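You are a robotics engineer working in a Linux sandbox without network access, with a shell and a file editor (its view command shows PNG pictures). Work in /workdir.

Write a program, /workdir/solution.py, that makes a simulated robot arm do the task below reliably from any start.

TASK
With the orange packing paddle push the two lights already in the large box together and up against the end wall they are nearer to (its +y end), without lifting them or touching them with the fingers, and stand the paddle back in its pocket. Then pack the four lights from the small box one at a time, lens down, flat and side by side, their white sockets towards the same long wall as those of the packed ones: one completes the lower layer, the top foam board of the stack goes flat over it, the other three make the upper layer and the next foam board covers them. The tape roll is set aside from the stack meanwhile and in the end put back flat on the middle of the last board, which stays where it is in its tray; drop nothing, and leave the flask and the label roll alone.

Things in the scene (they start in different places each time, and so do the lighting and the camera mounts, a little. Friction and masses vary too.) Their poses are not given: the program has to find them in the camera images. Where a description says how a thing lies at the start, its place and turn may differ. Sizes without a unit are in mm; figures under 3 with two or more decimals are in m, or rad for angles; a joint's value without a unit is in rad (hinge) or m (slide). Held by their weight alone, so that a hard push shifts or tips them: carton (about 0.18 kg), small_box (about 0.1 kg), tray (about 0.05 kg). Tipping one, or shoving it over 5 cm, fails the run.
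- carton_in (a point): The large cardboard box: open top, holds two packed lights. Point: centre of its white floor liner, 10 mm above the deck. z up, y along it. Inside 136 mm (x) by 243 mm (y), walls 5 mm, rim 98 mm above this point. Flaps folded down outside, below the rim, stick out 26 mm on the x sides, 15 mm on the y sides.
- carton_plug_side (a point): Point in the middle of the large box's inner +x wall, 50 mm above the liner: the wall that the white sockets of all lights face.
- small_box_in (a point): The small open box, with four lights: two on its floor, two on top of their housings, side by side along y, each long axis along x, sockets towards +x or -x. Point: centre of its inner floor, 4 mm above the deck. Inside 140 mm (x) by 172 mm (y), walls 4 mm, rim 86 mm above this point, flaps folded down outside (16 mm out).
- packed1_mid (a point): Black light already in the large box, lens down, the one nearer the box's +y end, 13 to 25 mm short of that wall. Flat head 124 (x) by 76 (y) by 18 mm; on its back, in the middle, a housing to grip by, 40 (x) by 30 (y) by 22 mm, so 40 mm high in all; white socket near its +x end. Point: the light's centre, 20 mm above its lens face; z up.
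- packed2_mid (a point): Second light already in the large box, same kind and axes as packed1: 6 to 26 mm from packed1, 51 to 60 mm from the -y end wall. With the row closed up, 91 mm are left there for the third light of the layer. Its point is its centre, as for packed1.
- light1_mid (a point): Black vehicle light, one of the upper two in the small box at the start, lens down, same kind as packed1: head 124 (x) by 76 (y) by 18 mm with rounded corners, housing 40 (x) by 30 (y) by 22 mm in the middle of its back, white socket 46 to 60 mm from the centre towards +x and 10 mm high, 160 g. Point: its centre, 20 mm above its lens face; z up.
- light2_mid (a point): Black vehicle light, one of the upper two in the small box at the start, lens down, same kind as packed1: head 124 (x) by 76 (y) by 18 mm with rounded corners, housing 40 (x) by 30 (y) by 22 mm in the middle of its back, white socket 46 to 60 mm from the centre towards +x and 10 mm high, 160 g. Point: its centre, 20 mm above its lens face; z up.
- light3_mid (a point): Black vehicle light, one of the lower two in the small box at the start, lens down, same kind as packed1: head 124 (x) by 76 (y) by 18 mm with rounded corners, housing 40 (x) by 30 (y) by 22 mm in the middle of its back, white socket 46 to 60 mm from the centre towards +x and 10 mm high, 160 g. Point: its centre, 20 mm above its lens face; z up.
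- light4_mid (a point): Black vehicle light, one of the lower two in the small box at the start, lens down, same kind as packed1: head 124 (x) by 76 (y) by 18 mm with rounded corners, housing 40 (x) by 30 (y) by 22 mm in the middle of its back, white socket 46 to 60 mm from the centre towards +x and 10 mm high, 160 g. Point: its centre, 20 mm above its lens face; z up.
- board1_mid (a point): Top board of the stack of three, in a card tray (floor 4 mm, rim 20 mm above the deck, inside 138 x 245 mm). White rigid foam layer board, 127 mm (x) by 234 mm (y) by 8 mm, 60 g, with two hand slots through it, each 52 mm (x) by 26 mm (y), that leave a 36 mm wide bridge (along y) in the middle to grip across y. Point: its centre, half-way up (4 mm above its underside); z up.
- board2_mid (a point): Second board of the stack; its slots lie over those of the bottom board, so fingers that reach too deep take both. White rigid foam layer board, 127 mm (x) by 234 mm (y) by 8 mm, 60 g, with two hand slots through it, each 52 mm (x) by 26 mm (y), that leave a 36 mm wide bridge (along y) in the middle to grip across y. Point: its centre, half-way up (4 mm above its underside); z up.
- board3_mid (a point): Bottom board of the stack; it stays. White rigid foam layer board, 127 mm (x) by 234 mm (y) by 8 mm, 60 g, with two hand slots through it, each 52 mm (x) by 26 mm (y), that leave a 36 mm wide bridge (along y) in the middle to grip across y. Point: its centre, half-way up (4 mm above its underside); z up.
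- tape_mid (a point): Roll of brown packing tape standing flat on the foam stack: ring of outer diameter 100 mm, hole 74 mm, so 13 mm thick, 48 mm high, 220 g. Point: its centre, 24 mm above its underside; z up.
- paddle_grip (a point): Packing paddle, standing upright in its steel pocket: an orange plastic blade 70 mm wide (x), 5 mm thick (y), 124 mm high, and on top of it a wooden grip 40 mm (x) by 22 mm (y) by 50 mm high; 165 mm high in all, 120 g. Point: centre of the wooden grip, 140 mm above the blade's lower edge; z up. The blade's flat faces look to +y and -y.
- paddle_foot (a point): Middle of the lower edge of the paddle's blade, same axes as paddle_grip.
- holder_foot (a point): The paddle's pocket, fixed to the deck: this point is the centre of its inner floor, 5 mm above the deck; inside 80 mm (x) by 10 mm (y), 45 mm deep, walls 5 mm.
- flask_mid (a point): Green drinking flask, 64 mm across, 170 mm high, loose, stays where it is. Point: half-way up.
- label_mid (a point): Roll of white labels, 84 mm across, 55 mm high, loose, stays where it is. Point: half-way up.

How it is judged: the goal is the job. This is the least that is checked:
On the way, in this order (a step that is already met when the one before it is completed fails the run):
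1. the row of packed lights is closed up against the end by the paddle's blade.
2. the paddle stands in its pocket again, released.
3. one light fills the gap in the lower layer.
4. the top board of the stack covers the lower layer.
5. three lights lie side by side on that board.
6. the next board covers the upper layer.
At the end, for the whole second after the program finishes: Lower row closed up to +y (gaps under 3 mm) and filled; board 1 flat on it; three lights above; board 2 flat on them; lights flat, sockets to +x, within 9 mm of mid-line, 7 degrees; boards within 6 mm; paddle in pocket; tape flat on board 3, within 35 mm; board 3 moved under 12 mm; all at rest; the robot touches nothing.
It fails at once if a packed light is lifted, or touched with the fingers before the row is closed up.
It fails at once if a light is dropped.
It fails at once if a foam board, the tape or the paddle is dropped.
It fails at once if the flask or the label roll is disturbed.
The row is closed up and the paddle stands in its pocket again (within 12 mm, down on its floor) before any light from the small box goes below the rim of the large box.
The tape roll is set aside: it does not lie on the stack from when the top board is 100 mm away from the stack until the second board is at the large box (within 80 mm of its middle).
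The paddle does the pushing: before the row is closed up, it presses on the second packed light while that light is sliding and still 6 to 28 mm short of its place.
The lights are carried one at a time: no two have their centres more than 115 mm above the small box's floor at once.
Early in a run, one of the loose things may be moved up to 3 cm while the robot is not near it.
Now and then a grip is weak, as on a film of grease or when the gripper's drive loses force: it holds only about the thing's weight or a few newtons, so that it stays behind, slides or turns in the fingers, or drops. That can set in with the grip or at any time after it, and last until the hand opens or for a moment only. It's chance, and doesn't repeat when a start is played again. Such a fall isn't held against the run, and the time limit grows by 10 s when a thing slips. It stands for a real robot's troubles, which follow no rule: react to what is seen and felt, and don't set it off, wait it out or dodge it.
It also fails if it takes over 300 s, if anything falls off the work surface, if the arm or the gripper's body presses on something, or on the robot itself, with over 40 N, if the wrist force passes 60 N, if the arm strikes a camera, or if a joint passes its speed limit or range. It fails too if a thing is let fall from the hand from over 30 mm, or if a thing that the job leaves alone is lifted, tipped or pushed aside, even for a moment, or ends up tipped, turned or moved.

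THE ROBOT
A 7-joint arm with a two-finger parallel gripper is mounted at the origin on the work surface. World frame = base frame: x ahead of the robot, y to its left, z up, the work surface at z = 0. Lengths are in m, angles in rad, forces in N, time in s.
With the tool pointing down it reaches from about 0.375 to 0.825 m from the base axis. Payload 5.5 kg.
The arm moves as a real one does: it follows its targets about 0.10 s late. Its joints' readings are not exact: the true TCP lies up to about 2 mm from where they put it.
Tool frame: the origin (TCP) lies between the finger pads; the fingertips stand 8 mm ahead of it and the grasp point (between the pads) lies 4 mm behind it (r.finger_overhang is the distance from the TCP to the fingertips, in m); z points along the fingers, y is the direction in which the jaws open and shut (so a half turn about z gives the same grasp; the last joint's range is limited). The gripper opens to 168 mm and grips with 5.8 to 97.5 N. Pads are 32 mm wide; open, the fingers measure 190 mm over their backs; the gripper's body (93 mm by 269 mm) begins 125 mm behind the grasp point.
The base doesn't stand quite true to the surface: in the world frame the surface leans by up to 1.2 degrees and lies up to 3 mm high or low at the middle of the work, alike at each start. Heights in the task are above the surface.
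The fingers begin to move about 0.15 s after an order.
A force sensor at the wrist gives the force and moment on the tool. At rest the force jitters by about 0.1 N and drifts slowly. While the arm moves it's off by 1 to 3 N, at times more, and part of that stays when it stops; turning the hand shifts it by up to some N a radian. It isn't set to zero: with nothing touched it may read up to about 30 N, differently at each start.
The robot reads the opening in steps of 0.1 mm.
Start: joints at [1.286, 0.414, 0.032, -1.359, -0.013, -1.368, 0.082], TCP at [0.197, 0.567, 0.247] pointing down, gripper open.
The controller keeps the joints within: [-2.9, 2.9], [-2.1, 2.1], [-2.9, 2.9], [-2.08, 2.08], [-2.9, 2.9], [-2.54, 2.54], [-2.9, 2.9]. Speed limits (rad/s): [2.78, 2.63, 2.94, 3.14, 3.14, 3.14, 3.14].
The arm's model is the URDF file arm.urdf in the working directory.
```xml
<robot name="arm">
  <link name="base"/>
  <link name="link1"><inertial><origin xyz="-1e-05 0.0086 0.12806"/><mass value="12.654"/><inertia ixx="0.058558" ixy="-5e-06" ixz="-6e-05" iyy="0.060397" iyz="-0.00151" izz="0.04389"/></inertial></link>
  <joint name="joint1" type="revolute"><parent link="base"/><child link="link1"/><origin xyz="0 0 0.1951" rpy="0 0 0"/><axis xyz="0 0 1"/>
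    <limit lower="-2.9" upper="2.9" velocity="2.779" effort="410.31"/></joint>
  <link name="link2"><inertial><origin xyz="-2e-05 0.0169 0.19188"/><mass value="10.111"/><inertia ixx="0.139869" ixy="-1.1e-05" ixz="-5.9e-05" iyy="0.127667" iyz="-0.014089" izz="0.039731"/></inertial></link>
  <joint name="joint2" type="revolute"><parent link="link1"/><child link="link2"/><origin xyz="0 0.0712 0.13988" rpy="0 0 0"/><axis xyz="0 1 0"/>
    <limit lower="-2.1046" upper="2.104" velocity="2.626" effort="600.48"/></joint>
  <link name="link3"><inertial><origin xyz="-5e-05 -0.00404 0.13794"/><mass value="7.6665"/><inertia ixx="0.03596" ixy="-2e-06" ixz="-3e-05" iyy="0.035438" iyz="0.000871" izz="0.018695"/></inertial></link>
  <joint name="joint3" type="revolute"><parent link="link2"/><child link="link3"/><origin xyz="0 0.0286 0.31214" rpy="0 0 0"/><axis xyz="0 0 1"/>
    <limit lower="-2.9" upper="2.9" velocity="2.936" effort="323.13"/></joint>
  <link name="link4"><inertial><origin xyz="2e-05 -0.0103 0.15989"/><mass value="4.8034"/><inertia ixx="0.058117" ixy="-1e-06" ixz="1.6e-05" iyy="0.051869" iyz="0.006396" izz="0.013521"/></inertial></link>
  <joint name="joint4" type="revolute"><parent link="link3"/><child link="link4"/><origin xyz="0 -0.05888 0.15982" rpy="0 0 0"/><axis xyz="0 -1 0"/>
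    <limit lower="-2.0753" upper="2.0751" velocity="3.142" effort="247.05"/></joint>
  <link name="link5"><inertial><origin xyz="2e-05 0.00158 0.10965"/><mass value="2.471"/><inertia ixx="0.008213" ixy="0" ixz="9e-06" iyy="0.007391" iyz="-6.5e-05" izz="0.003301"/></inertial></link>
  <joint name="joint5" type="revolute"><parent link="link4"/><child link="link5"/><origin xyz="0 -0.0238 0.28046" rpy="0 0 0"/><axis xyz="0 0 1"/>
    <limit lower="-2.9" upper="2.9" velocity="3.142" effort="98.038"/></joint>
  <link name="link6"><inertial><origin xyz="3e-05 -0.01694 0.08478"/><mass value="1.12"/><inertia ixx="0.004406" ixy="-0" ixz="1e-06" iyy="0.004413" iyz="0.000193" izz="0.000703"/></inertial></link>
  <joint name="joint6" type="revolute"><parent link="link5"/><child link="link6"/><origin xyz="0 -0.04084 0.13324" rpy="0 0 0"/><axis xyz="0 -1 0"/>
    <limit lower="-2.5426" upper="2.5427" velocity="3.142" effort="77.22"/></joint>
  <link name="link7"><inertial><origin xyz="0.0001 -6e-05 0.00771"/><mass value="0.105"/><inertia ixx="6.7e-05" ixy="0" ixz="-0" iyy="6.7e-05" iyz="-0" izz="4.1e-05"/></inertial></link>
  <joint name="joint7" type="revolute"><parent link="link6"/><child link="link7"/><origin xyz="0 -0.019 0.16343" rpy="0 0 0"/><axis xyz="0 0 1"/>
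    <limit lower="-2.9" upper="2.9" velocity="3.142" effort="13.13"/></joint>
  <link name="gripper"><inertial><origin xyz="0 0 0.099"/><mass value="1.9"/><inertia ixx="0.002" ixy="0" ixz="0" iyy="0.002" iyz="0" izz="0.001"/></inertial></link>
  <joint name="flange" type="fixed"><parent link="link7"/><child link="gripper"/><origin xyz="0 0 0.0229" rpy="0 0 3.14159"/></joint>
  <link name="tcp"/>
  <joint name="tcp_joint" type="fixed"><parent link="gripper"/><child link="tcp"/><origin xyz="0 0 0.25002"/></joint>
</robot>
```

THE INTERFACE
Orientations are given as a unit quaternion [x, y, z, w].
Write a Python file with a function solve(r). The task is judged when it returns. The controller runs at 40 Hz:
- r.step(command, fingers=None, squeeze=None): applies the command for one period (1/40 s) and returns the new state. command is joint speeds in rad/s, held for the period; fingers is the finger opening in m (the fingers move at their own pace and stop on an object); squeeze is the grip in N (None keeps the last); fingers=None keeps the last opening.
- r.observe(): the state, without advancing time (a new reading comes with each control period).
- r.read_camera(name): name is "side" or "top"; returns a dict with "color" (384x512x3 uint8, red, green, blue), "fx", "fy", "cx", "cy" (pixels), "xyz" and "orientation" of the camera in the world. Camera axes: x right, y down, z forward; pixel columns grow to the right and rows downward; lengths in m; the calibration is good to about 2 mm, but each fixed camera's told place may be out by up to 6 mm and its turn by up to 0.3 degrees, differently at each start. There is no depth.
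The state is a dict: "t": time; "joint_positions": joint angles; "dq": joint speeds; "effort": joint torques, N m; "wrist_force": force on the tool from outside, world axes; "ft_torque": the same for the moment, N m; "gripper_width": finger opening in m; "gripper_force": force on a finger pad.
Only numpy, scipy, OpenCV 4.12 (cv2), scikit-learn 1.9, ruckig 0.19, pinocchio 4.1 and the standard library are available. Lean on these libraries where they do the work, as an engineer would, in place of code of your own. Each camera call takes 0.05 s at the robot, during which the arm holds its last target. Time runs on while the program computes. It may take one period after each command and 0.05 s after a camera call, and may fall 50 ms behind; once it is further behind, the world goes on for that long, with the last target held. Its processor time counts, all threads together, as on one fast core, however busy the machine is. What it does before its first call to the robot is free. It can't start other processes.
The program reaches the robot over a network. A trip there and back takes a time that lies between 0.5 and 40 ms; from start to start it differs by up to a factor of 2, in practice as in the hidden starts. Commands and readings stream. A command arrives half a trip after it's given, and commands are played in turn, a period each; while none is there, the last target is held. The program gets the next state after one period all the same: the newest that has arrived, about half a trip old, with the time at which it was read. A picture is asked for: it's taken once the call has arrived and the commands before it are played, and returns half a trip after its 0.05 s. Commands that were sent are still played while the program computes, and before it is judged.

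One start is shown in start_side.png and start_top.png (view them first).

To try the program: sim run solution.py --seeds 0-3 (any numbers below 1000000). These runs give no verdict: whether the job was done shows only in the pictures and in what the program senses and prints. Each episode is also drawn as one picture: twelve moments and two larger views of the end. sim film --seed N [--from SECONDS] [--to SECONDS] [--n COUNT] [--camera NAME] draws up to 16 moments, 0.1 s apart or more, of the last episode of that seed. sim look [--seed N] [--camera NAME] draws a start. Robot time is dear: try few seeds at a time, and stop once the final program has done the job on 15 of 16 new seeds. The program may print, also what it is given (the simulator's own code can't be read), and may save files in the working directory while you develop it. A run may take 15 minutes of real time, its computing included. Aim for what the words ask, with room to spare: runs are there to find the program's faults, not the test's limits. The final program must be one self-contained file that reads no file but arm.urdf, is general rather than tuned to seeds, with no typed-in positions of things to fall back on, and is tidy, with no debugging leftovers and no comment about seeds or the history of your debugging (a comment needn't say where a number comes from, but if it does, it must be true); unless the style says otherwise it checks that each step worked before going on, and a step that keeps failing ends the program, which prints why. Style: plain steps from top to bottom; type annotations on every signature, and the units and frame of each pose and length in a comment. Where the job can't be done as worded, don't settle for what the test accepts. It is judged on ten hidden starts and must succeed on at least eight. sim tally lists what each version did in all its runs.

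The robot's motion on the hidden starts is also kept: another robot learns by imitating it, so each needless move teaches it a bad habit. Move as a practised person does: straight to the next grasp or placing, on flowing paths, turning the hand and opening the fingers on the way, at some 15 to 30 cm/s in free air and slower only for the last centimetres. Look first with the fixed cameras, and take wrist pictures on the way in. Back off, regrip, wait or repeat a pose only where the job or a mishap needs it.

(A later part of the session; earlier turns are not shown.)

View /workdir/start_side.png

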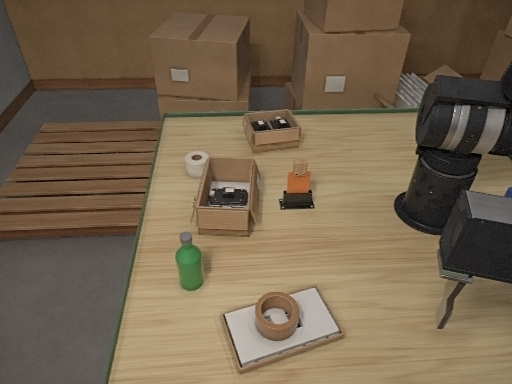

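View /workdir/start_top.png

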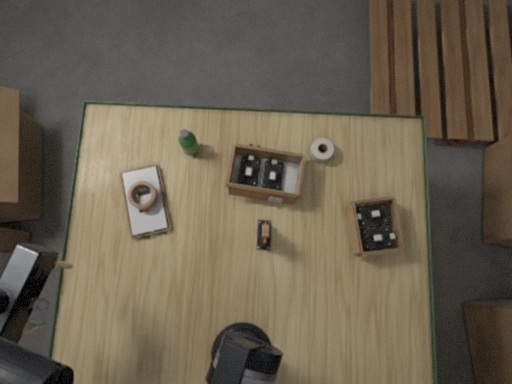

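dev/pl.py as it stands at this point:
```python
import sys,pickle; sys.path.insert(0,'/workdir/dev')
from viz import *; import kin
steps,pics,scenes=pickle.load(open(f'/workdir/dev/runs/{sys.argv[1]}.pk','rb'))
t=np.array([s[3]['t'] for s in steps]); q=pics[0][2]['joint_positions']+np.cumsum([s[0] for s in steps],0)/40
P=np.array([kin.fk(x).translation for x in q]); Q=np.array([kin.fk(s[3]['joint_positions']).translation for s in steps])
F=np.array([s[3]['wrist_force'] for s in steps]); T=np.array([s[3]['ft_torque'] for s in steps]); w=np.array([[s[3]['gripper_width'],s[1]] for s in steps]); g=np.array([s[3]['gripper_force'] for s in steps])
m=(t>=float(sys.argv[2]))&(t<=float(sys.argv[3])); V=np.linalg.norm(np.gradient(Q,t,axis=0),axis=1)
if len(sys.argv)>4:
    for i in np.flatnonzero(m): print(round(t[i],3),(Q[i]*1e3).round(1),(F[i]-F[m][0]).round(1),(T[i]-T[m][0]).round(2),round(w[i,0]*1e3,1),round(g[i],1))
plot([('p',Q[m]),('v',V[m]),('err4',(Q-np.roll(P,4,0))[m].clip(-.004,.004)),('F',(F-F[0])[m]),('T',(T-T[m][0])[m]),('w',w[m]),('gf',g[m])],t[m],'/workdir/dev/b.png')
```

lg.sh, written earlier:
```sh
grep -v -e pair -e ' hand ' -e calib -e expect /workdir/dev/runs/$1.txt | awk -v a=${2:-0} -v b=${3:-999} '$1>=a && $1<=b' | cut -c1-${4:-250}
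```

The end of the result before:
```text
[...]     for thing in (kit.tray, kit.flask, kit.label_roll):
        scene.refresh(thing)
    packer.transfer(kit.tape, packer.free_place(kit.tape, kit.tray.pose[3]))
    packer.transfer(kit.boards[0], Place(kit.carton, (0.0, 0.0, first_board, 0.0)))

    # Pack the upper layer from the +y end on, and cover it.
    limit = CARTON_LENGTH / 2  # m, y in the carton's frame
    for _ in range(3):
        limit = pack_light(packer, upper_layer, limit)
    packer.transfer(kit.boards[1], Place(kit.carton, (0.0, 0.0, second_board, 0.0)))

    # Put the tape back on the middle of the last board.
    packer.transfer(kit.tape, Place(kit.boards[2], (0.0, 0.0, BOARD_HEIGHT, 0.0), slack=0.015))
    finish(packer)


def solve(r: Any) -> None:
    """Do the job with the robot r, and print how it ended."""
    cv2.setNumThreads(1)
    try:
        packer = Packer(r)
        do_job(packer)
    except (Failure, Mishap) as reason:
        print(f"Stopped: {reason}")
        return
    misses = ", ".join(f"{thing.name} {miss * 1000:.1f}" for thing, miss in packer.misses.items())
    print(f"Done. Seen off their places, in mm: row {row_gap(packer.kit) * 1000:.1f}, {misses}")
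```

```bash
cd /workdir; sim run dev/wrap.py --seeds 15-18
```

```text
seed 15: ran (89.68 s, 3.44 s of it while the program computed)
  peaks (forces smoothed over 0.04 s; joint_speed as a share of its limit): {'wrist_N': 24.66, 'joint_speed': 0.58}
  printed:
    24.1 light: it landed early, having slid in the fingers
    43.1 light: it slipped out of the fingers
    88.2 Done. Seen off their places, in mm: row -0.3, light 3.7, tape 0.3, board 3.2, light 1.5, light 2.1, light 0.5, board 1.1
    key 27068 t 88.2333
seed 16: ran (80.7 s, 2.92 s of it while the program computed)
  peaks (forces smoothed over 0.04 s; joint_speed as a share of its limit): {'wrist_N': 13.9, 'joint_speed': 0.61}
  printed:
    79.1 Done. Seen off their places, in mm: row 0.8, light 3.0, tape 3.4, board 4.5, light 1.1, light 1.2, light 1.7, board 2.3
    key 27414 t 79.125
seed 17: ran (78.73 s, 3.12 s of it while the program computed)
  peaks (forces smoothed over 0.04 s; joint_speed as a share of its limit): {'wrist_N': 17.52, 'joint_speed': 0.55}
  printed:
    77.2 Done. Seen off their places, in mm: row 0.7, light 1.7, tape 1.3, board 1.2, light 0.3, light 1.8, light 0.9, board 1.1
    key 30113 t 77.2333
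seed 18: ran (74.94 s, 3.08 s of it while the program computed)
  peaks (forces smoothed over 0.04 s; joint_speed as a share of its limit): {'wrist_N': 15.86, 'joint_speed': 0.62}
  printed:
    73.5 Done. Seen off their places, in mm: row 1.3, light 1.6, tape 0.7, board 1.6, light 2.2, light 1.6, light 1.4, board 1.8
    key 28389 t 73.45
seed 15 drawn, picture: /workdir/pics/film_57_15.png
seed 16 drawn, picture: /workdir/pics/film_57_16.png
seed 17 drawn, picture: /workdir/pics/film_57_17.png
seed 18 drawn, picture: /workdir/pics/film_57_18.png
4 run
```

View /workdir/pics/film_57_15.png

```bash
cd /workdir; sh dev/lg.sh 27068 0 100 260; sh dev/lg.sh 27414 0 100 260
```

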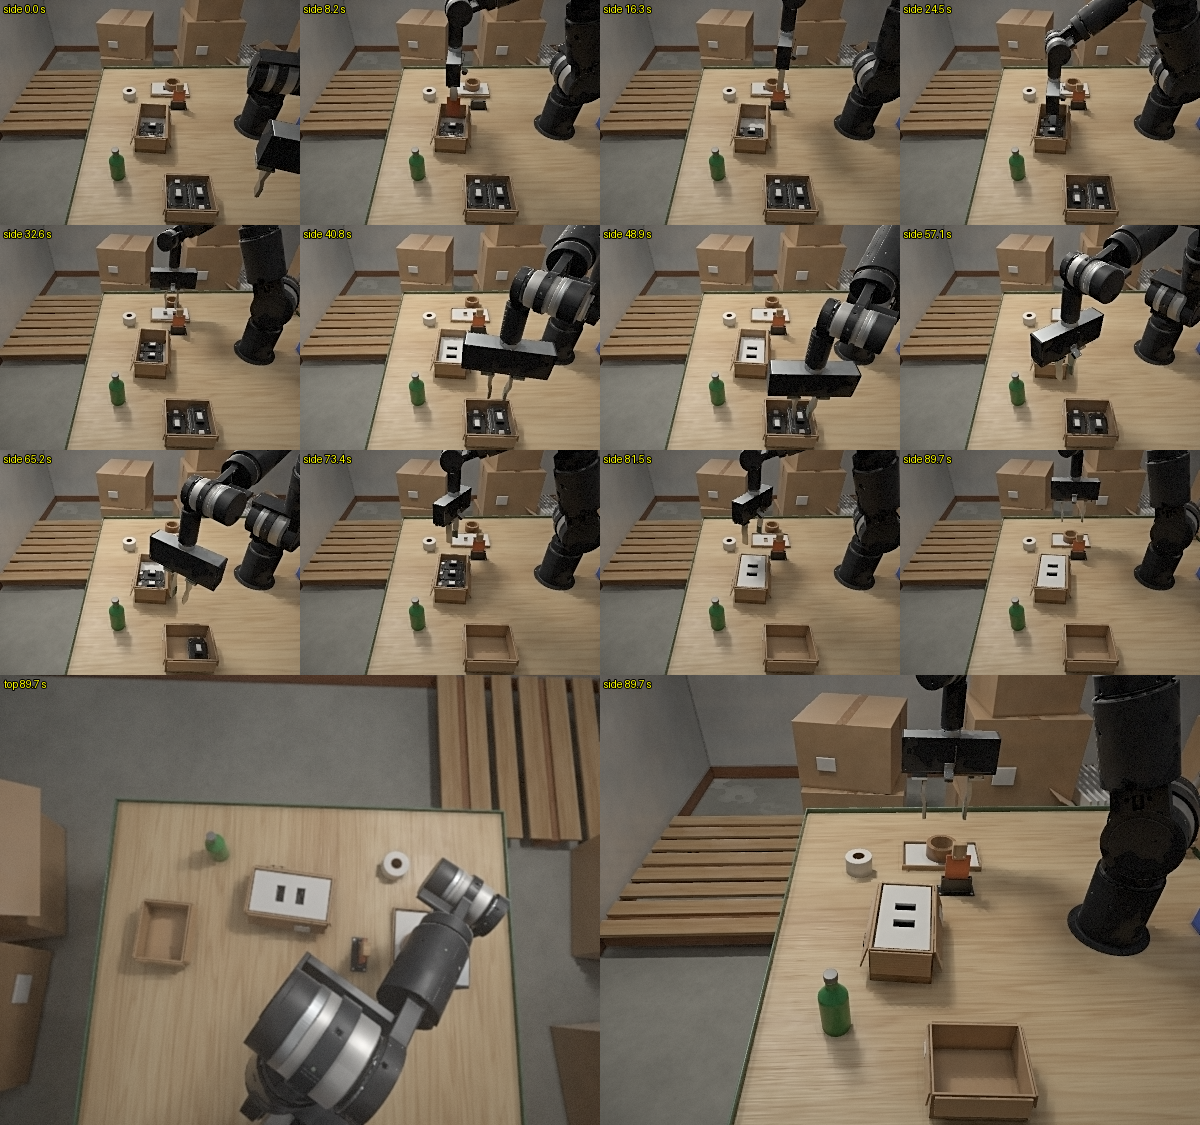

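```text
  0.00 locate carton nan [565.7, 51.5, 0.0, -6.3]  [('packed light', nan, [1.0, 65.1, 10.0, 1.3]), ('packed light', nan, [0.7, -27.6, 10.0, -0.9])]
  0.00 locate small box nan [445.2, 442.1, 0.0, -273.8]  [('light', nan, [-3.4, 41.7, 44.0, 0.8], 2.1), ('light', nan, [-0.2, -38.7, 44.0, -179.4], 2.3)]
  0.00 locate tray nan [428.7, -344.5, 0.0, 86.3]  [('board', nan, [0.6, -1.1, 20.0, 0.7]), ('tape', nan, [-3.1, 14.2, 28.0, -82.4])]
  0.00 locate pocket nan [399.0, -169.7, 0.0, -1.9]  [('paddle', nan, [2.4, -0.4, 5.0, 0.1])]
  5.56 locate carton 0.79 [564.9, 48.7, 0.0, -6.2]  [('packed light', 0.81, [1.1, 65.1, 10.0, 1.0]), ('packed light', 0.78, [0.7, -27.5, 10.0, -0.7])]
  5.76 grip paddle 22.0 [0.5, -0.4, -117.8, -0.0]
 10.63 locate carton nan [565.9, 52.7, 0.0, -6.0]  [('packed light', nan, [1.2, 83.5, 10.0, 0.0]), ('packed light', 0.7, [2.4, 6.1, 10.0, 0.3])]
 14.78 land paddle [0.7, -0.3, -0.2, 0.0] False
 14.78 locate carton 0.78 [565.7, 51.8, 0.0, -6.0]  [('packed light', 0.72, [0.5, 84.4, 10.0, 1.1]), ('packed light', 0.8, [1.5, 8.4, 10.0, -0.0])]
 14.78 locate flask 0.72 [724.3, 296.0, 0.0, -10.1]  []
 14.78 locate small box 0.88 [444.7, 439.5, 0.0, -273.8]  [('light', 0.94, [-3.4, 40.9, 44.0, 1.1], 2.1), ('light', 0.92, [-0.3, -39.4, 44.0, -179.3], 2.3)]
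 19.38 locate carton 0.79 [565.9, 51.4, 0.0, -6.1]  [('packed light', 0.76, [0.4, 84.1, 10.0, 1.5]), ('packed light', 0.82, [1.5, 8.2, 10.0, -0.4])]
 19.84 grip light 30.0 [1.8, 0.7, -22.9, -0.1]
 24.12 PRINT light: it landed early, having slid in the fingers
 24.27 land light [1.0, -1.6, 4.2, 0.1] False
 24.27 locate tray 0.85 [428.5, -347.8, 0.0, 86.0]  [('board', 0.82, [1.0, 0.6, 20.0, 1.4]), ('tape', 0.72, [-2.9, 16.6, 28.0, -79.3])]
 24.27 locate flask 0.71 [724.3, 294.9, 0.0, -12.9]  []
 24.27 locate label roll 0.84 [692.0, -285.9, 0.0, 0.4]  []
 27.98 locate carton 0.78 [566.1, 51.5, 0.0, -6.0]  [('packed light', 0.72, [0.1, 84.0, 10.0, 1.9]), ('packed light', 0.83, [1.2, 7.6, 10.0, -0.7]), ('light', 0.77, [3.3, -71.5, 10.0, 0.7], 1.7)]
 28.37 grip tape 98.6 [-0.4, -0.2, -18.4, -180.0]
 30.94 land tape [-0.3, -0.2, 0.3, 0.0] False
 30.94 locate tray 0.83 [428.5, -350.6, 0.0, 87.1]  [('board', 0.78, [4.4, 0.7, 20.0, -0.2])]
 33.45 locate carton 0.79 [566.1, 51.3, 0.0, -6.0]  [('packed light', 0.72, [0.1, 84.3, 10.0, 1.9]), ('packed light', 0.82, [1.2, 7.8, 10.0, -0.7]), ('light', 0.77, [3.3, -71.3, 10.0, 0.7], 3.0)]
 33.45 locate tape 0.61 [398.9, -489.3, 0.0, -271.7]  []
 33.79 grip board 35.8 [-0.2, -0.4, -2.4, 180.0]
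 38.32 land board [0.5, 0.3, -0.9, -180.0] False
 38.32 locate small box 0.86 [445.0, 439.0, 0.0, -273.5]  [('light', 0.95, [-3.5, 40.5, 44.0, 0.7], 2.1), ('light', 0.89, [-2.9, -42.2, 4.0, 179.1], 1.3)]
 42.09 locate carton 0.91 [565.6, 50.7, 0.0, -6.3]  [('board', 0.86, [1.2, 1.5, 50.0, -179.0])]
 42.42 grip light 29.9 [-1.0, -0.1, -22.8, -0.0]
 43.15 PRINT light: it slipped out of the fingers
 46.08 found flat [402.9, 434.7, 44.1, -273.1]
 46.08 locate small box 0.88 [445.4, 438.6, 0.0, -273.7]  [('light', 0.96, [-6.2, 42.1, 44.1, 0.8], 2.6), ('light', 0.93, [-2.9, -41.8, 4.0, 179.4], 2.6)]
 50.67 locate carton 0.91 [565.5, 50.7, 0.0, -6.4]  [('board', 0.86, [1.3, 1.5, 50.0, -178.9])]
 51.01 grip light 29.9 [-0.7, -0.1, -22.9, -0.0]
 55.53 land light [0.3, 0.6, 0.4, 0.0] False
 55.53 locate small box 0.87 [445.1, 437.7, 0.0, -273.4]  [('light', 0.93, [2.4, 41.1, 4.0, -1.2], 1.2), ('light', 0.91, [-2.7, -41.8, 4.0, 178.7], 2.6)]
 58.99 locate carton 0.9 [565.6, 50.6, 0.0, -6.2]  [('light', 0.88, [-0.1, 83.8, 58.0, -0.7], 2.3), ('board', 0.85, [1.3, 1.6, 50.0, -179.4])]
 59.37 grip light 29.9 [0.4, -0.1, -22.9, -0.0]
 63.37 land light [0.4, -0.3, 0.5, -0.0] False
 63.37 locate small box 0.83 [444.8, 437.6, 0.0, -273.4]  [('light', 0.95, [2.4, 41.0, 4.0, -1.0], 2.4)]
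 67.20 locate carton 0.87 [565.6, 50.7, 0.0, -6.1]  [('light', 0.89, [0.3, 83.2, 58.0, -0.7], 2.3), ('light', 0.9, [1.7, 5.0, 58.0, -0.2], 2.4)]
 67.64 grip light 30.0 [-0.7, -0.2, -22.8, -0.0]
 72.07 land light [0.5, 0.1, 0.3, 0.0] False
 72.07 locate tray 0.95 [423.4, -342.6, 0.0, 86.2] JUMP [('board', 0.96, [-4.4, -1.1, 12.0, 0.8])]
 75.45 locate carton 0.78 [565.7, 51.4, 0.0, -6.1]  [('light', 0.88, [0.4, 82.6, 58.0, -0.9], 2.3), ('light', 0.84, [-0.4, -73.3, 58.0, 0.2], 2.6), ('light', 0.91, [1.8, 3.4, 58.0, 0.5], 2.4)]
 75.89 grip board 35.8 [-0.3, -0.4, -2.4, 180.0]
 79.94 land board [0.3, -0.0, 0.3, 180.0] False
 79.94 locate tape 0.61 [399.6, -489.4, 0.0, -273.3]  []
 83.97 locate carton 0.96 [566.2, 51.1, 0.0, -5.9]  [('board', 0.97, [-0.6, 0.6, 98.0, 179.8])]
 83.97 locate tray 0.83 [426.5, -350.1, 0.0, 87.0] JUMP [('board', 0.84, [0.1, 1.6, 4.0, -0.6])]
 84.35 grip tape 98.6 [-0.7, 0.3, -18.4, -180.0]
 86.88 land tape [-0.1, -0.4, 0.4, 0.0] False
 88.23 locate tray 0.9 [427.1, -350.5, 0.0, 87.1]  [('board', nan, [-0.6, 2.3, 4.0, -0.2]), ('tape', 0.81, [-0.4, 2.6, 12.0, -2.9])]
 88.23 PRINT Done. Seen off their places, in mm: row -0.3, light 3.7, tape 0.3, board 3.2, light 1.5, light 2.1, light 0.5, board 1.1
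  0.00 locate carton nan [606.3, -105.9, 0.0, -2.6]  [('packed light', nan, [-1.4, 65.6, 10.0, -2.0]), ('packed light', nan, [-0.2, -27.0, 10.0, 0.6])]
  0.00 locate small box nan [392.8, -444.2, 0.0, -85.7]  [('light', nan, [0.0, 41.8, 44.0, -177.2], 1.6), ('light', nan, [-2.6, -43.1, 44.0, 3.3], 0.8)]
  0.00 locate tray nan [446.8, 310.3, 0.0, 88.4]  [('board', nan, [-2.7, -0.5, 20.0, 0.7]), ('tape', nan, [-7.5, -15.7, 28.0, -100.2])]
  0.00 locate pocket nan [399.1, 135.2, 0.0, 2.6]  [('paddle', nan, [-1.0, -3.1, 5.0, 1.2])]
  4.78 locate carton 0.86 [608.1, -99.7, 0.0, -2.4]  [('packed light', 0.93, [-1.1, 65.7, 10.0, -2.3]), ('packed light', 0.95, [-0.0, -27.1, 10.0, 0.8])]
  4.98 grip paddle 22.0 [-0.3, -0.5, -118.4, -0.1]
 10.46 locate carton nan [609.8, -96.7, 0.0, -2.0]  [('packed light', nan, [-1.2, 83.7, 10.0, 0.0]), ('packed light', 0.53, [0.0, 7.4, 10.0, 1.7])]
 14.93 land paddle [0.4, 0.1, 0.3, 0.0] False
 14.93 locate carton 0.85 [609.8, -96.1, 0.0, -2.2]  [('packed light', 0.93, [-1.6, 82.5, 10.0, 0.2]), ('packed light', 0.92, [-0.3, 7.3, 10.0, 0.1])]
 14.93 locate flask 0.68 [716.2, -311.2, 0.0, 8.8] JUMP []
 14.93 locate small box 0.76 [398.1, -437.4, 0.0, -82.2]  [('light', 0.87, [4.2, 39.9, 44.0, 180.0], 2.7), ('light', 0.83, [-3.6, -44.9, 44.0, 0.1], 1.6)]
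 19.36 locate carton 0.87 [609.7, -96.7, 0.0, -2.0]  [('packed light', 0.92, [-1.4, 82.7, 10.0, 0.1]), ('packed light', 0.91, [-0.4, 8.0, 10.0, -0.3])]
 19.65 grip light 29.9 [0.4, 0.7, -23.0, -0.0]
 23.57 land light [0.6, 0.3, 0.5, 0.1] False
 23.57 locate tray 0.78 [448.7, 316.7, 0.0, 88.4]  [('board', 0.64, [-1.1, -0.1, 20.0, 0.4]), ('tape', 0.55, [-7.8, -22.1, 28.0, -100.9])]
 23.57 locate flask 0.62 [714.4, -311.5, 0.0, 15.3]  []
 23.57 locate label roll 0.91 [694.7, 293.3, 0.0, 0.8]  []
 27.89 locate carton 0.87 [610.0, -96.9, 0.0, -2.0]  [('packed light', 0.93, [-1.5, 82.5, 10.0, 0.2]), ('packed light', 0.94, [-0.4, 7.0, 10.0, -0.5]), ('light', 0.91, [3.0, -70.1, 10.0, -0.3], 2.0)]
 28.26 grip tape 99.4 [1.4, 0.3, -18.5, -180.0]
 31.01 land tape [-0.3, -0.4, 0.4, -0.0] False
 31.01 locate tray 0.86 [446.0, 313.1, 0.0, 88.9]  [('board', 0.73, [2.8, -2.9, 20.0, -0.4])]
 33.77 locate carton 0.88 [610.0, -96.9, 0.0, -2.0]  [('packed light', 0.94, [-1.4, 82.3, 10.0, 0.0]), ('packed light', 0.95, [-0.4, 6.7, 10.0, -0.5]), ('light', 0.92, [2.9, -70.3, 10.0, -0.2], 2.6)]
 33.77 locate tape 0.52 [610.3, 157.4, 0.0, -281.5]  []
 34.24 grip board 35.8 [0.7, 0.2, -2.3, 180.0]
 38.72 land board [1.3, 0.0, 0.3, -180.0] False
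 38.72 locate small box 0.72 [398.0, -437.1, 0.0, -82.4]  [('light', 0.84, [-3.4, -44.8, 44.0, 0.2], 2.2), ('light', 0.81, [-3.5, 41.8, 4.0, 1.8], 0.3)]
 42.48 locate carton 0.92 [609.3, -96.4, 0.0, -2.1]  [('board', 0.88, [3.7, -0.8, 50.0, -179.7])]
 42.80 grip light 30.0 [-0.2, -0.6, -22.8, -0.0]
 47.02 land light [0.5, 0.1, 0.3, 0.0] False
 47.02 locate small box 0.66 [397.5, -437.5, 0.0, -82.1]  [('light', 0.82, [-3.9, 42.1, 4.0, 2.0], 0.7), ('light', 0.32, [-2.0, -41.4, 4.0, -179.2], 0.6)]
 50.96 locate carton 0.92 [609.5, -96.6, 0.0, -2.1]  [('light', 0.91, [-0.8, 81.9, 58.0, 0.1], 2.1), ('board', 0.9, [3.5, -0.7, 50.0, -179.6])]
 51.27 grip light 30.0 [-0.3, -0.3, -22.8, -0.0]
 55.27 land light [0.5, 0.1, 0.3, 0.0] False
 55.27 locate small box 0.65 [397.1, -437.7, 0.0, -82.3]  [('light', 0.72, [-1.7, -41.1, 4.0, -179.2], 1.2)]
 59.16 locate carton 0.89 [609.5, -97.0, 0.0, -2.1]  [('light', 0.91, [-0.9, 81.8, 58.0, 0.1], 2.1), ('light', 0.93, [-0.2, 5.0, 58.0, -0.8], 2.3)]
 59.43 grip light 29.9 [0.4, 0.3, -22.9, -0.0]
 63.41 land light [0.5, -0.0, 0.4, 0.0] False
 63.41 locate tray 0.88 [446.3, 314.7, 0.0, 88.9]  [('board', 0.85, [-0.1, 0.9, 12.0, -0.1])]
 67.19 locate carton 0.83 [609.8, -96.9, 0.0, -2.0]  [('light', 0.92, [-0.9, 81.7, 58.0, -0.2], 2.1), ('light', 0.94, [-0.3, 4.3, 58.0, -0.9], 2.3), ('light', 0.86, [1.7, -74.2, 58.0, -0.2], 2.5)]
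 67.56 grip board 35.8 [0.7, 0.0, -2.4, 180.0]
 71.58 land board [0.8, -0.1, 0.5, -180.0] False
 71.58 locate tape 0.52 [610.3, 157.1, 0.0, -283.3]  []
 74.67 locate carton 0.96 [610.2, -96.0, 0.0, -1.8]  [('board', 0.96, [1.3, -2.0, 98.0, 179.7])]
 74.67 locate tray 0.88 [446.9, 313.7, 0.0, 88.7]  [('board', 0.84, [3.3, -0.3, 4.0, -0.0])]
 75.07 grip tape 99.6 [0.3, -0.3, -18.5, 180.0]
 77.77 land tape [0.4, -0.1, 0.4, 0.0] False
 79.12 locate tray 0.83 [446.9, 313.7, 0.0, 88.7]  [('board', 0.77, [2.7, -0.9, 4.0, 0.0]), ('tape', 0.6, [6.2, -0.9, 12.0, -1.4])]
 79.12 PRINT Done. Seen off their places, in mm: row 0.8, light 3.0, tape 3.4, board 4.5, light 1.1, light 1.2, light 1.7, board 2.3
```

```bash
cd /workdir; python3 dev/pl.py 27068 22.9 24.6 p | head -90
```

```bash
cd /workdir; sed -n 296,420p solution.py; sed -n 912,968p solution.py
```

```text
22.917 [558.5 -24.7 120.5] [0. 0. 0.] [0. 0. 0.] 29.9 16.0
22.942 [558.5 -24.7 116.8] [0.1 1.4 0.6] [-0.02  0.    0.02] 29.9 16.0
22.967 [558.5 -24.7 113.2] [ 0.3 -0.4  0.1] [-0.    0.    0.01] 29.9 16.0
22.992 [558.5 -24.7 109.5] [0.1 0.4 0. ] [0.   0.01 0.  ] 29.9 16.0
23.017 [558.5 -24.7 105.8] [-0.6  2.2  0.3] [-0.   -0.    0.01] 29.9 16.0
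23.042 [558.5 -24.7 102.1] [-1.2  1.7 -1. ] [-0.    0.02  0.02] 29.9 16.0
23.067 [558.5 -24.7  98.5] [-0.6  1.4 -1.5] [-0.01  0.01  0.02] 29.9 16.0
23.092 [558.5 -24.7  94.8] [-0.8  0.5 -0. ] [0.01 0.   0.01] 29.9 16.0
23.117 [558.4 -24.8  91.1] [-1.5  0.2 -0.3] [ 0.01 -0.01  0.01] 29.9 16.0
23.142 [558.4 -24.8  87.4] [ 0.1 -0.1 -2. ] [-0.    0.02  0.  ] 29.9 16.0
23.167 [558.4 -24.8  83.7] [-0.4  0.2 -1.4] [-0.   -0.01  0.01] 29.9 16.0
23.192 [558.3 -24.8  80.1] [ 0.4  1.2 -1.6] [-0.01 -0.01  0.02] 29.9 16.0
23.217 [558.2 -24.8  76.6] [-1.1  1.8 -1.7] [0.01 0.   0.01] 29.9 16.0
23.242 [558.1 -24.8  73.1] [-1.3  0.1 -2. ] [ 0.01 -0.02  0.01] 29.9 16.0
23.267 [558.  -24.8  69.8] [-0.5  0.  -2.6] [-0.01 -0.02  0.01] 29.9 16.0
23.292 [557.8 -24.8  66.8] [-0.5  0.  -2.8] [-0.   -0.02  0.01] 29.9 16.0
23.317 [557.5 -24.8  64. ] [-1.1  0.5 -3.2] [-0.02 -0.    0.03] 29.9 16.0
23.342 [557.2 -24.8  61.6] [-1.8  0.4 -3.2] [-0.    0.03  0.01] 29.9 16.0
23.367 [556.9 -24.9  59.6] [-1.2  0.8 -2.9] [-0.01  0.04  0.01] 29.9 16.0
23.392 [556.8 -24.9  58. ] [-0.8  1.3 -2.8] [-0.01  0.04  0.02] 29.9 16.0
23.417 [556.8 -24.9  56.7] [-1.5  0.4 -2. ] [-0.    0.03  0.01] 29.9 16.0
23.442 [556.9 -24.9  55.8] [-1.4  0.2 -1.8] [0.01 0.02 0.01] 29.9 16.0
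23.467 [557.1 -24.9  55.1] [-0.2  0.1 -1.2] [-0.    0.02  0.  ] 29.9 16.0
23.492 [557.3 -24.9  54.6] [-0.4  0.4 -1.1] [-0.    0.01  0.01] 29.9 16.0
23.517 [557.6 -24.9  54.2] [-0.5  0.5 -1. ] [ 0.   -0.    0.01] 29.9 16.0
23.542 [557.9 -24.9  53.8] [-0.7 -0.1 -0.6] [ 0.01 -0.01 -0.  ] 29.9 16.0
23.567 [558.1 -24.9  53.4] [-0.3 -0.  -0.3] [-0.02 -0.02  0.  ] 29.9 16.0
23.592 [558.3 -24.9  53. ] [-0.7 -0.7 -0.1] [-0.04 -0.01  0.01] 29.9 16.0
23.617 [558.4 -24.7  52.5] [-0.8 -0.8  0.2] [-0.06 -0.01  0.  ] 29.9 16.0
23.642 [558.5 -24.5  52. ] [-0.8 -0.4  0.1] [-0.06 -0.    0.01] 29.9 16.0
23.667 [558.5 -24.1  51.4] [-1.3 -0.8 -0.4] [-0.06  0.01  0.01] 29.9 16.0
23.692 [558.5 -23.6  50.7] [-0.9 -0.9 -0.4] [-0.05  0.01  0.01] 29.9 16.0
23.717 [558.5 -22.9  50. ] [-0.7 -0.2  0.2] [-0.04  0.01  0.02] 29.9 16.0
23.742 [558.5 -22.3  49.3] [-1.2 -0.4  0.7] [-0.01  0.01  0.  ] 29.9 16.0
23.767 [558.4 -21.5  48.6] [-1.4 -0.5 -0.6] [-0.01  0.02  0.01] 29.9 16.0
23.792 [558.4 -20.8  47.8] [-1.4  0.3 -0.4] [-0.    0.02  0.02] 29.9 16.0
23.817 [558.4 -20.1  47.1] [-2.3 -1.2  4. ] [-0.35  0.06 -0.07] 29.9 16.0
23.842 [558.4 -19.7  46.5] [-4.4 -9.1 31.7] [-2.76  1.25 -0.07] 29.9 16.0
23.867 [558.5 -19.7  46.1] [-2.5 -8.4 28.1] [-2.53  0.51 -0.13] 29.9 16.0
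23.892 [558.5 -19.7  45.9] [-1.1 -6.7 28.2] [-1.99  0.12 -0.18] 29.9 16.0
23.917 [558.5 -19.7  45.9] [-0.4 -4.2 25. ] [-1.17 -0.1  -0.18] 29.9 16.0
23.942 [558.5 -19.7  45.9] [-1.  -4.4 24.5] [-1.3   0.07 -0.18] 29.9 16.0
23.967 [558.5 -19.7  45.9] [-2.9 -4.6 22.2] [-1.36  0.55 -0.19] 29.9 16.0
23.992 [558.5 -19.7  45.9] [-3.1 -4.7 21.3] [-1.35  0.66 -0.19] 29.9 16.0
24.017 [558.5 -19.7  45.9] [-3.  -4.8 21.4] [-1.35  0.66 -0.19] 29.9 16.0
24.042 [558.5 -19.7  45.9] [-3.2 -4.8 21. ] [-1.35  0.66 -0.18] 29.9 16.0
24.067 [558.5 -19.7  45.9] [-3.1 -4.9 21.2] [-1.35  0.65 -0.18] 29.9 16.0
24.092 [558.5 -19.7  45.9] [-3.2 -4.7 21.2] [-1.34  0.65 -0.19] 29.9 16.0
24.117 [558.5 -19.7  45.9] [-3.1 -4.9 21. ] [-1.35  0.66 -0.19] 29.9 16.0
24.142 [558.5 -19.7  45.9] [-3.3 -4.9 21.3] [-1.35  0.66 -0.19] 29.9 16.0
24.167 [558.5 -19.7  45.9] [-3.1 -4.6 21.1] [-1.35  0.66 -0.19] 29.9 16.0
24.192 [558.5 -19.7  45.9] [-3.  -4.8 21.2] [-1.35  0.66 -0.19] 29.9 16.0
24.217 [558.5 -19.7  45.9] [-3.1 -4.7 21.1] [-1.35  0.66 -0.18] 29.9 16.0
24.242 [558.5 -19.7  45.9] [-3.3 -4.7 21.1] [-1.34  0.66 -0.18] 29.9 16.0
24.267 [558.5 -19.7  45.9] [-3.3 -4.7 21.2] [-1.35  0.66 -0.19] 29.9 16.0
24.533 [557.5 -19.6  46. ] [-1.2 -0.2  1.1] [-0.01  0.01  0.01] 42.9 0.0
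24.558 [557.6 -19.5  46. ] [-0.8  0.2  1.5] [0.01 0.   0.01] 43.0 0.0
24.583 [557.7 -19.4  46.1] [-0.8  0.   0.8] [ 0.   -0.01  0.01] 43.0 0.0
```

```text
PARTS_PER_THING = 100  # a drawing numbers the parts of each thing from a multiple of this
# Brightness and two colour differences, which are stressed because shadows change them less.
OPPONENT = np.array([[0.3, 0.3, 0.3], [-1.2, 0.0, 1.7], [-2.7, 3.0, 0.0]], np.float32)


@dataclass
class Camera:
    """A pinhole camera."""
    focal: Array  # pixels
    centre: Array  # pixels
    axes: Array  # as columns, deck frame
    position: Array  # m, deck frame

    def project(self, points: Array) -> Array:
        """The pixels at which points (m, deck frame) are seen."""
        local = (points - self.position) @ self.axes
        return local[..., :2] / local[..., 2:] * self.focal + self.centre

    def rays(self, pixels: Array) -> Array:
        """Deck-frame directions through pixels, scaled to unit depth."""
        return (pixels - self.centre) / self.focal @ self.axes[:, :2].T + self.axes[:, 2]

    def point(self, pixels: Array, z: ArrayLike) -> Array:
        """The points at height z that are seen at the pixels (m, deck frame)."""
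        rays = self.rays(pixels)
        return self.position + rays * ((z - self.position[2]) / rays[..., 2])[..., None]

    def corrected(self, error: Array) -> Camera:
        """This camera, moved by error[:3] (m) and turned by the rotation vector error[3:], deck frame."""
        return Camera(self.focal, self.centre, pin.exp3(error[3:]) @ self.axes, self.position + error[:3])


@dataclass(eq=False)
class View:
    """One picture, in units of the deck's brightness, and which of its pixels may be used."""
    name: str
    camera: Camera
    image: Array
    clear: Array
    backdrop: ArrayLike = WOOD  # the colour behind the things


@dataclass
class Drawing:
    """An image of face numbers in drawing order (0 is the deck), and tables by face number."""
    faces: Array
    owner: Array  # index of the thing
    part: Array
    colour: Array
    normal: Array  # deck frame
    offset: Array  # m, of the face's plane from the camera, along its normal
    depths: Array  # m from the camera, nearest and farthest


def window_round(view: View, things: Sequence[Thing], margin: int) -> Window | None:
    """The part of the picture that shows the things, with a margin in pixels, if any does."""
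    pixels = view.camera.project(np.vstack([t.corners for t in things]))
    low = np.maximum(pixels.min(axis=0) - margin, 0).astype(int)
    high = np.minimum(pixels.max(axis=0) + margin + 1, view.image.shape[1::-1]).astype(int)
    return (*low, *high) if (high - low > margin + 4).all() else None


def cut(image: Array, window: Window) -> Array:
    return image[window[1]:window[3], window[0]:window[2]]


def draw(camera: Camera, things: Sequence[Thing], window: Window, fine: int) -> Drawing:
    """Paint the things from far to near and from low to high, with fine x fine samples a pixel."""
    size = (np.array(window[2:]) - window[:2]) * fine
    polygons, rows = [], [np.r_[-np.inf, 0.0, -1, 0, WOOD, np.zeros(6)][None]]
    for index, thing in enumerate(things):
        shape, corners = thing.shape, thing.corners
        pixels = (camera.project(corners) - window[:2] + 0.5) * fine - 0.5
        if (pixels.max(axis=0) < 0).any() or (pixels.min(axis=0) > size).any():
            continue
        firsts, normals = shape.starts[:-1], shape.normals @ turn(thing.pose[3]).T
        offsets = np.einsum("ij,ij->i", normals, corners[firsts] - camera.position)
        depths = (corners - camera.position) @ camera.axes[:, 2]
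        shown, ones = np.flatnonzero(offsets < 0), np.ones(len(firsts))
        fixed_point = np.rint(pixels * 16).astype(np.int32)
        polygons += [fixed_point[shape.starts[i]:shape.starts[i + 1]] for i in shown]
        nearness = 0.0 if shape is HAND_BODY else -apart((thing.holder or thing).pose, camera.position)
        rows.append(np.column_stack([
            nearness * ones, shape.ranks + thing.pose[2], index * ones,
            PARTS_PER_THING * (index + 1) + shape.parts, shape.colours, normals, offsets,
            np.minimum.reduceat(depths, firsts), np.maximum.reduceat(depths, firsts)])[shown])
    table = np.vstack(rows)
    order = np.lexsort((table[:, 1], table[:, 0]))
    faces = np.zeros(size[::-1], np.uint16)
    for number, row in enumerate(order[1:].tolist(), 1):
        cv2.fillConvexPoly(faces, polygons[row - 1], number, shift=4)
    table = table[order]
    return Drawing(faces, table[:, 2].astype(int), table[:, 3].astype(int),
                   table[:, 4:7].astype(np.float32), table[:, 7:10], table[:, 10], table[:, 11:])


def blurred(view: View, image: Array) -> Array:
    """An image with 2 x 2 samples a pixel as the camera would see it."""
    image = cv2.resize(image, None, fx=0.5, fy=0.5, interpolation=cv2.INTER_AREA)
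    return cv2.GaussianBlur(image, (0, 0), LENS_BLUR[view.name])


def coloured(view: View, drawing: Drawing) -> Array:
    """A drawing with 2 x 2 samples a pixel as the camera would see it, in opponent colours."""
    colours = np.vstack([view.backdrop, drawing.colour[1:]]).astype(np.float32) @ OPPONENT.T
    return blurred(view, colours[drawing.faces])


def shares_seen(view: View, scene: Sequence[Thing], groups: Sequence[Sequence[Thing]]) -> list[float]:
    """For each group of things, the share of its outline that is in the picture and not hidden."""
    window = window_round(view, [t for group in groups for t in group], 1)
    if window is None:
        return [0.0] * len(groups)
    drawing = draw(view.camera, scene, window, 1)
    counts = np.bincount(drawing.owner[drawing.faces].ravel() + 1, cut(view.clear, window).ravel(), len(scene) + 1)
    hulls = [cv2.convexHull(view.camera.project(group[0].corners).astype(np.float32)) for group in groups]
    return [sum(counts[scene.index(t) + 1] for t in group) / cv2.contourArea(hull)
            for group, hull in zip(groups, hulls)]


def explained(view: View, others: Sequence[Thing], thing: Thing) -> float:
    """How much better the picture is explained with the thing than without it."""
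    window = window_round(view, [thing], 2)
    if window is None:
        return 0.0
        self.fresh: set[Thing] = set()  # located in the latest pictures

    def add(self, name: str, shape: Shape, pose: Array, holder: Thing | None = None) -> Thing:
        """Put a new thing at a deck-frame pose."""
        self.things.append(Thing(name, shape, pose, holder))
        return self.things[-1]

    def standing(self) -> list[Thing]:
        return [t for t in self.things if t is not self.held]

    def contents(self, holder: Thing) -> list[Thing]:
        return [t for t in self.standing() if t.holder is holder]

    def showing(self, holder: Thing) -> list[Thing]:
        """The contents of a holder that are not covered by a light or a board."""
        inside = self.contents(holder)
        return [t for t in inside if not any(
            u.shape is not TAPE and u.pose[2] > t.top - 0.004 and u.distance(t.pose) == 0 for u in inside)]

    def look(self) -> None:
        """Take both pictures, with the arm at rest, and mask the robot out of them."""
        arm = self.arm
        pictures = {name: arm.robot.read_camera(name) for name in self.errors}
        tips, frame = arm.measured(), arm.fingertips(np.array(arm.state["joint_positions"]))
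        sway = turn(bearing(tips)) @ (0.0, BODY_SWAY, 0.0)
        self.body = np.r_[frame.act(np.array([0.0, 0.0, BODY_CENTRE])) + sway, tips[3]]
        self.fresh.clear()
        span = max(arm.state["gripper_width"], arm.opening) + 0.045
        # The body, the fingers and the brackets: x by y, between two heights (m, hand's frame).
        boxes = (0.07, 0.275, (BODY_UNDERSIDE, 0.26)), (0.04, span, (0.0, 0.15)), (0.13, 0.03, (0.14, 0.19))
        hand = [np.vstack([np.c_[outline(x, y), np.full(4, z)] for z in heights]) @ turn(tips[3]).T + tips[:3]
                for x, y, heights in boxes]
        hand += [self.held.corners] if self.held else []
        for name, picture in pictures.items():
            self.told[name] = Camera(
                np.array([picture["fx"], picture["fy"]]), np.array([picture["cx"], picture["cy"]]),
                DECK.rotation.T @ Rotation.from_quat(picture["orientation"]).as_matrix(),
                DECK.actInv(np.array(picture["xyz"], float)))
            camera, image = self.told[name].corrected(self.errors[name]), picture["color"].astype(np.float32)
            self.clear_of_links[name] = blank_out(np.ones(image.shape[:2], np.float32), camera, arm.links())
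            clear = cv2.erode(blank_out(self.clear_of_links[name], camera, hand), np.ones((3, 3)))
            self.views[name] = View(name, camera, image / deck_brightness(image, clear, camera), clear)

    def sight_hand(self, name: str) -> None:
        """Find the hand's body in one camera's latest picture, and keep that for the calibration."""
        view = View(name, self.views[name].camera, self.views[name].image, self.clear_of_links[name])
        hand = Thing("hand", HAND_BODY, self.body.copy())
        scene, window = [*self.standing(), hand], window_round(view, [hand], 4)
        if window is None or shares_seen(view, scene, [[hand]])[0] < 0.2:
            return
        behind = (draw(view.camera, scene, window, 1).faces == 0) & (cut(view.clear, window) > 0)
        if behind.any():
            view.backdrop = np.median(cut(view.image, window)[behind], axis=0)
        if sum(list(s.pixels) == [name] for s in self.sightings) < 3:
            snap(view, scene, [hand], 0.01)
        covariance = refine(view, scene, [hand], 6)[0]
        if abs(hand.pose[3] - self.body[3]) < 0.04:
```

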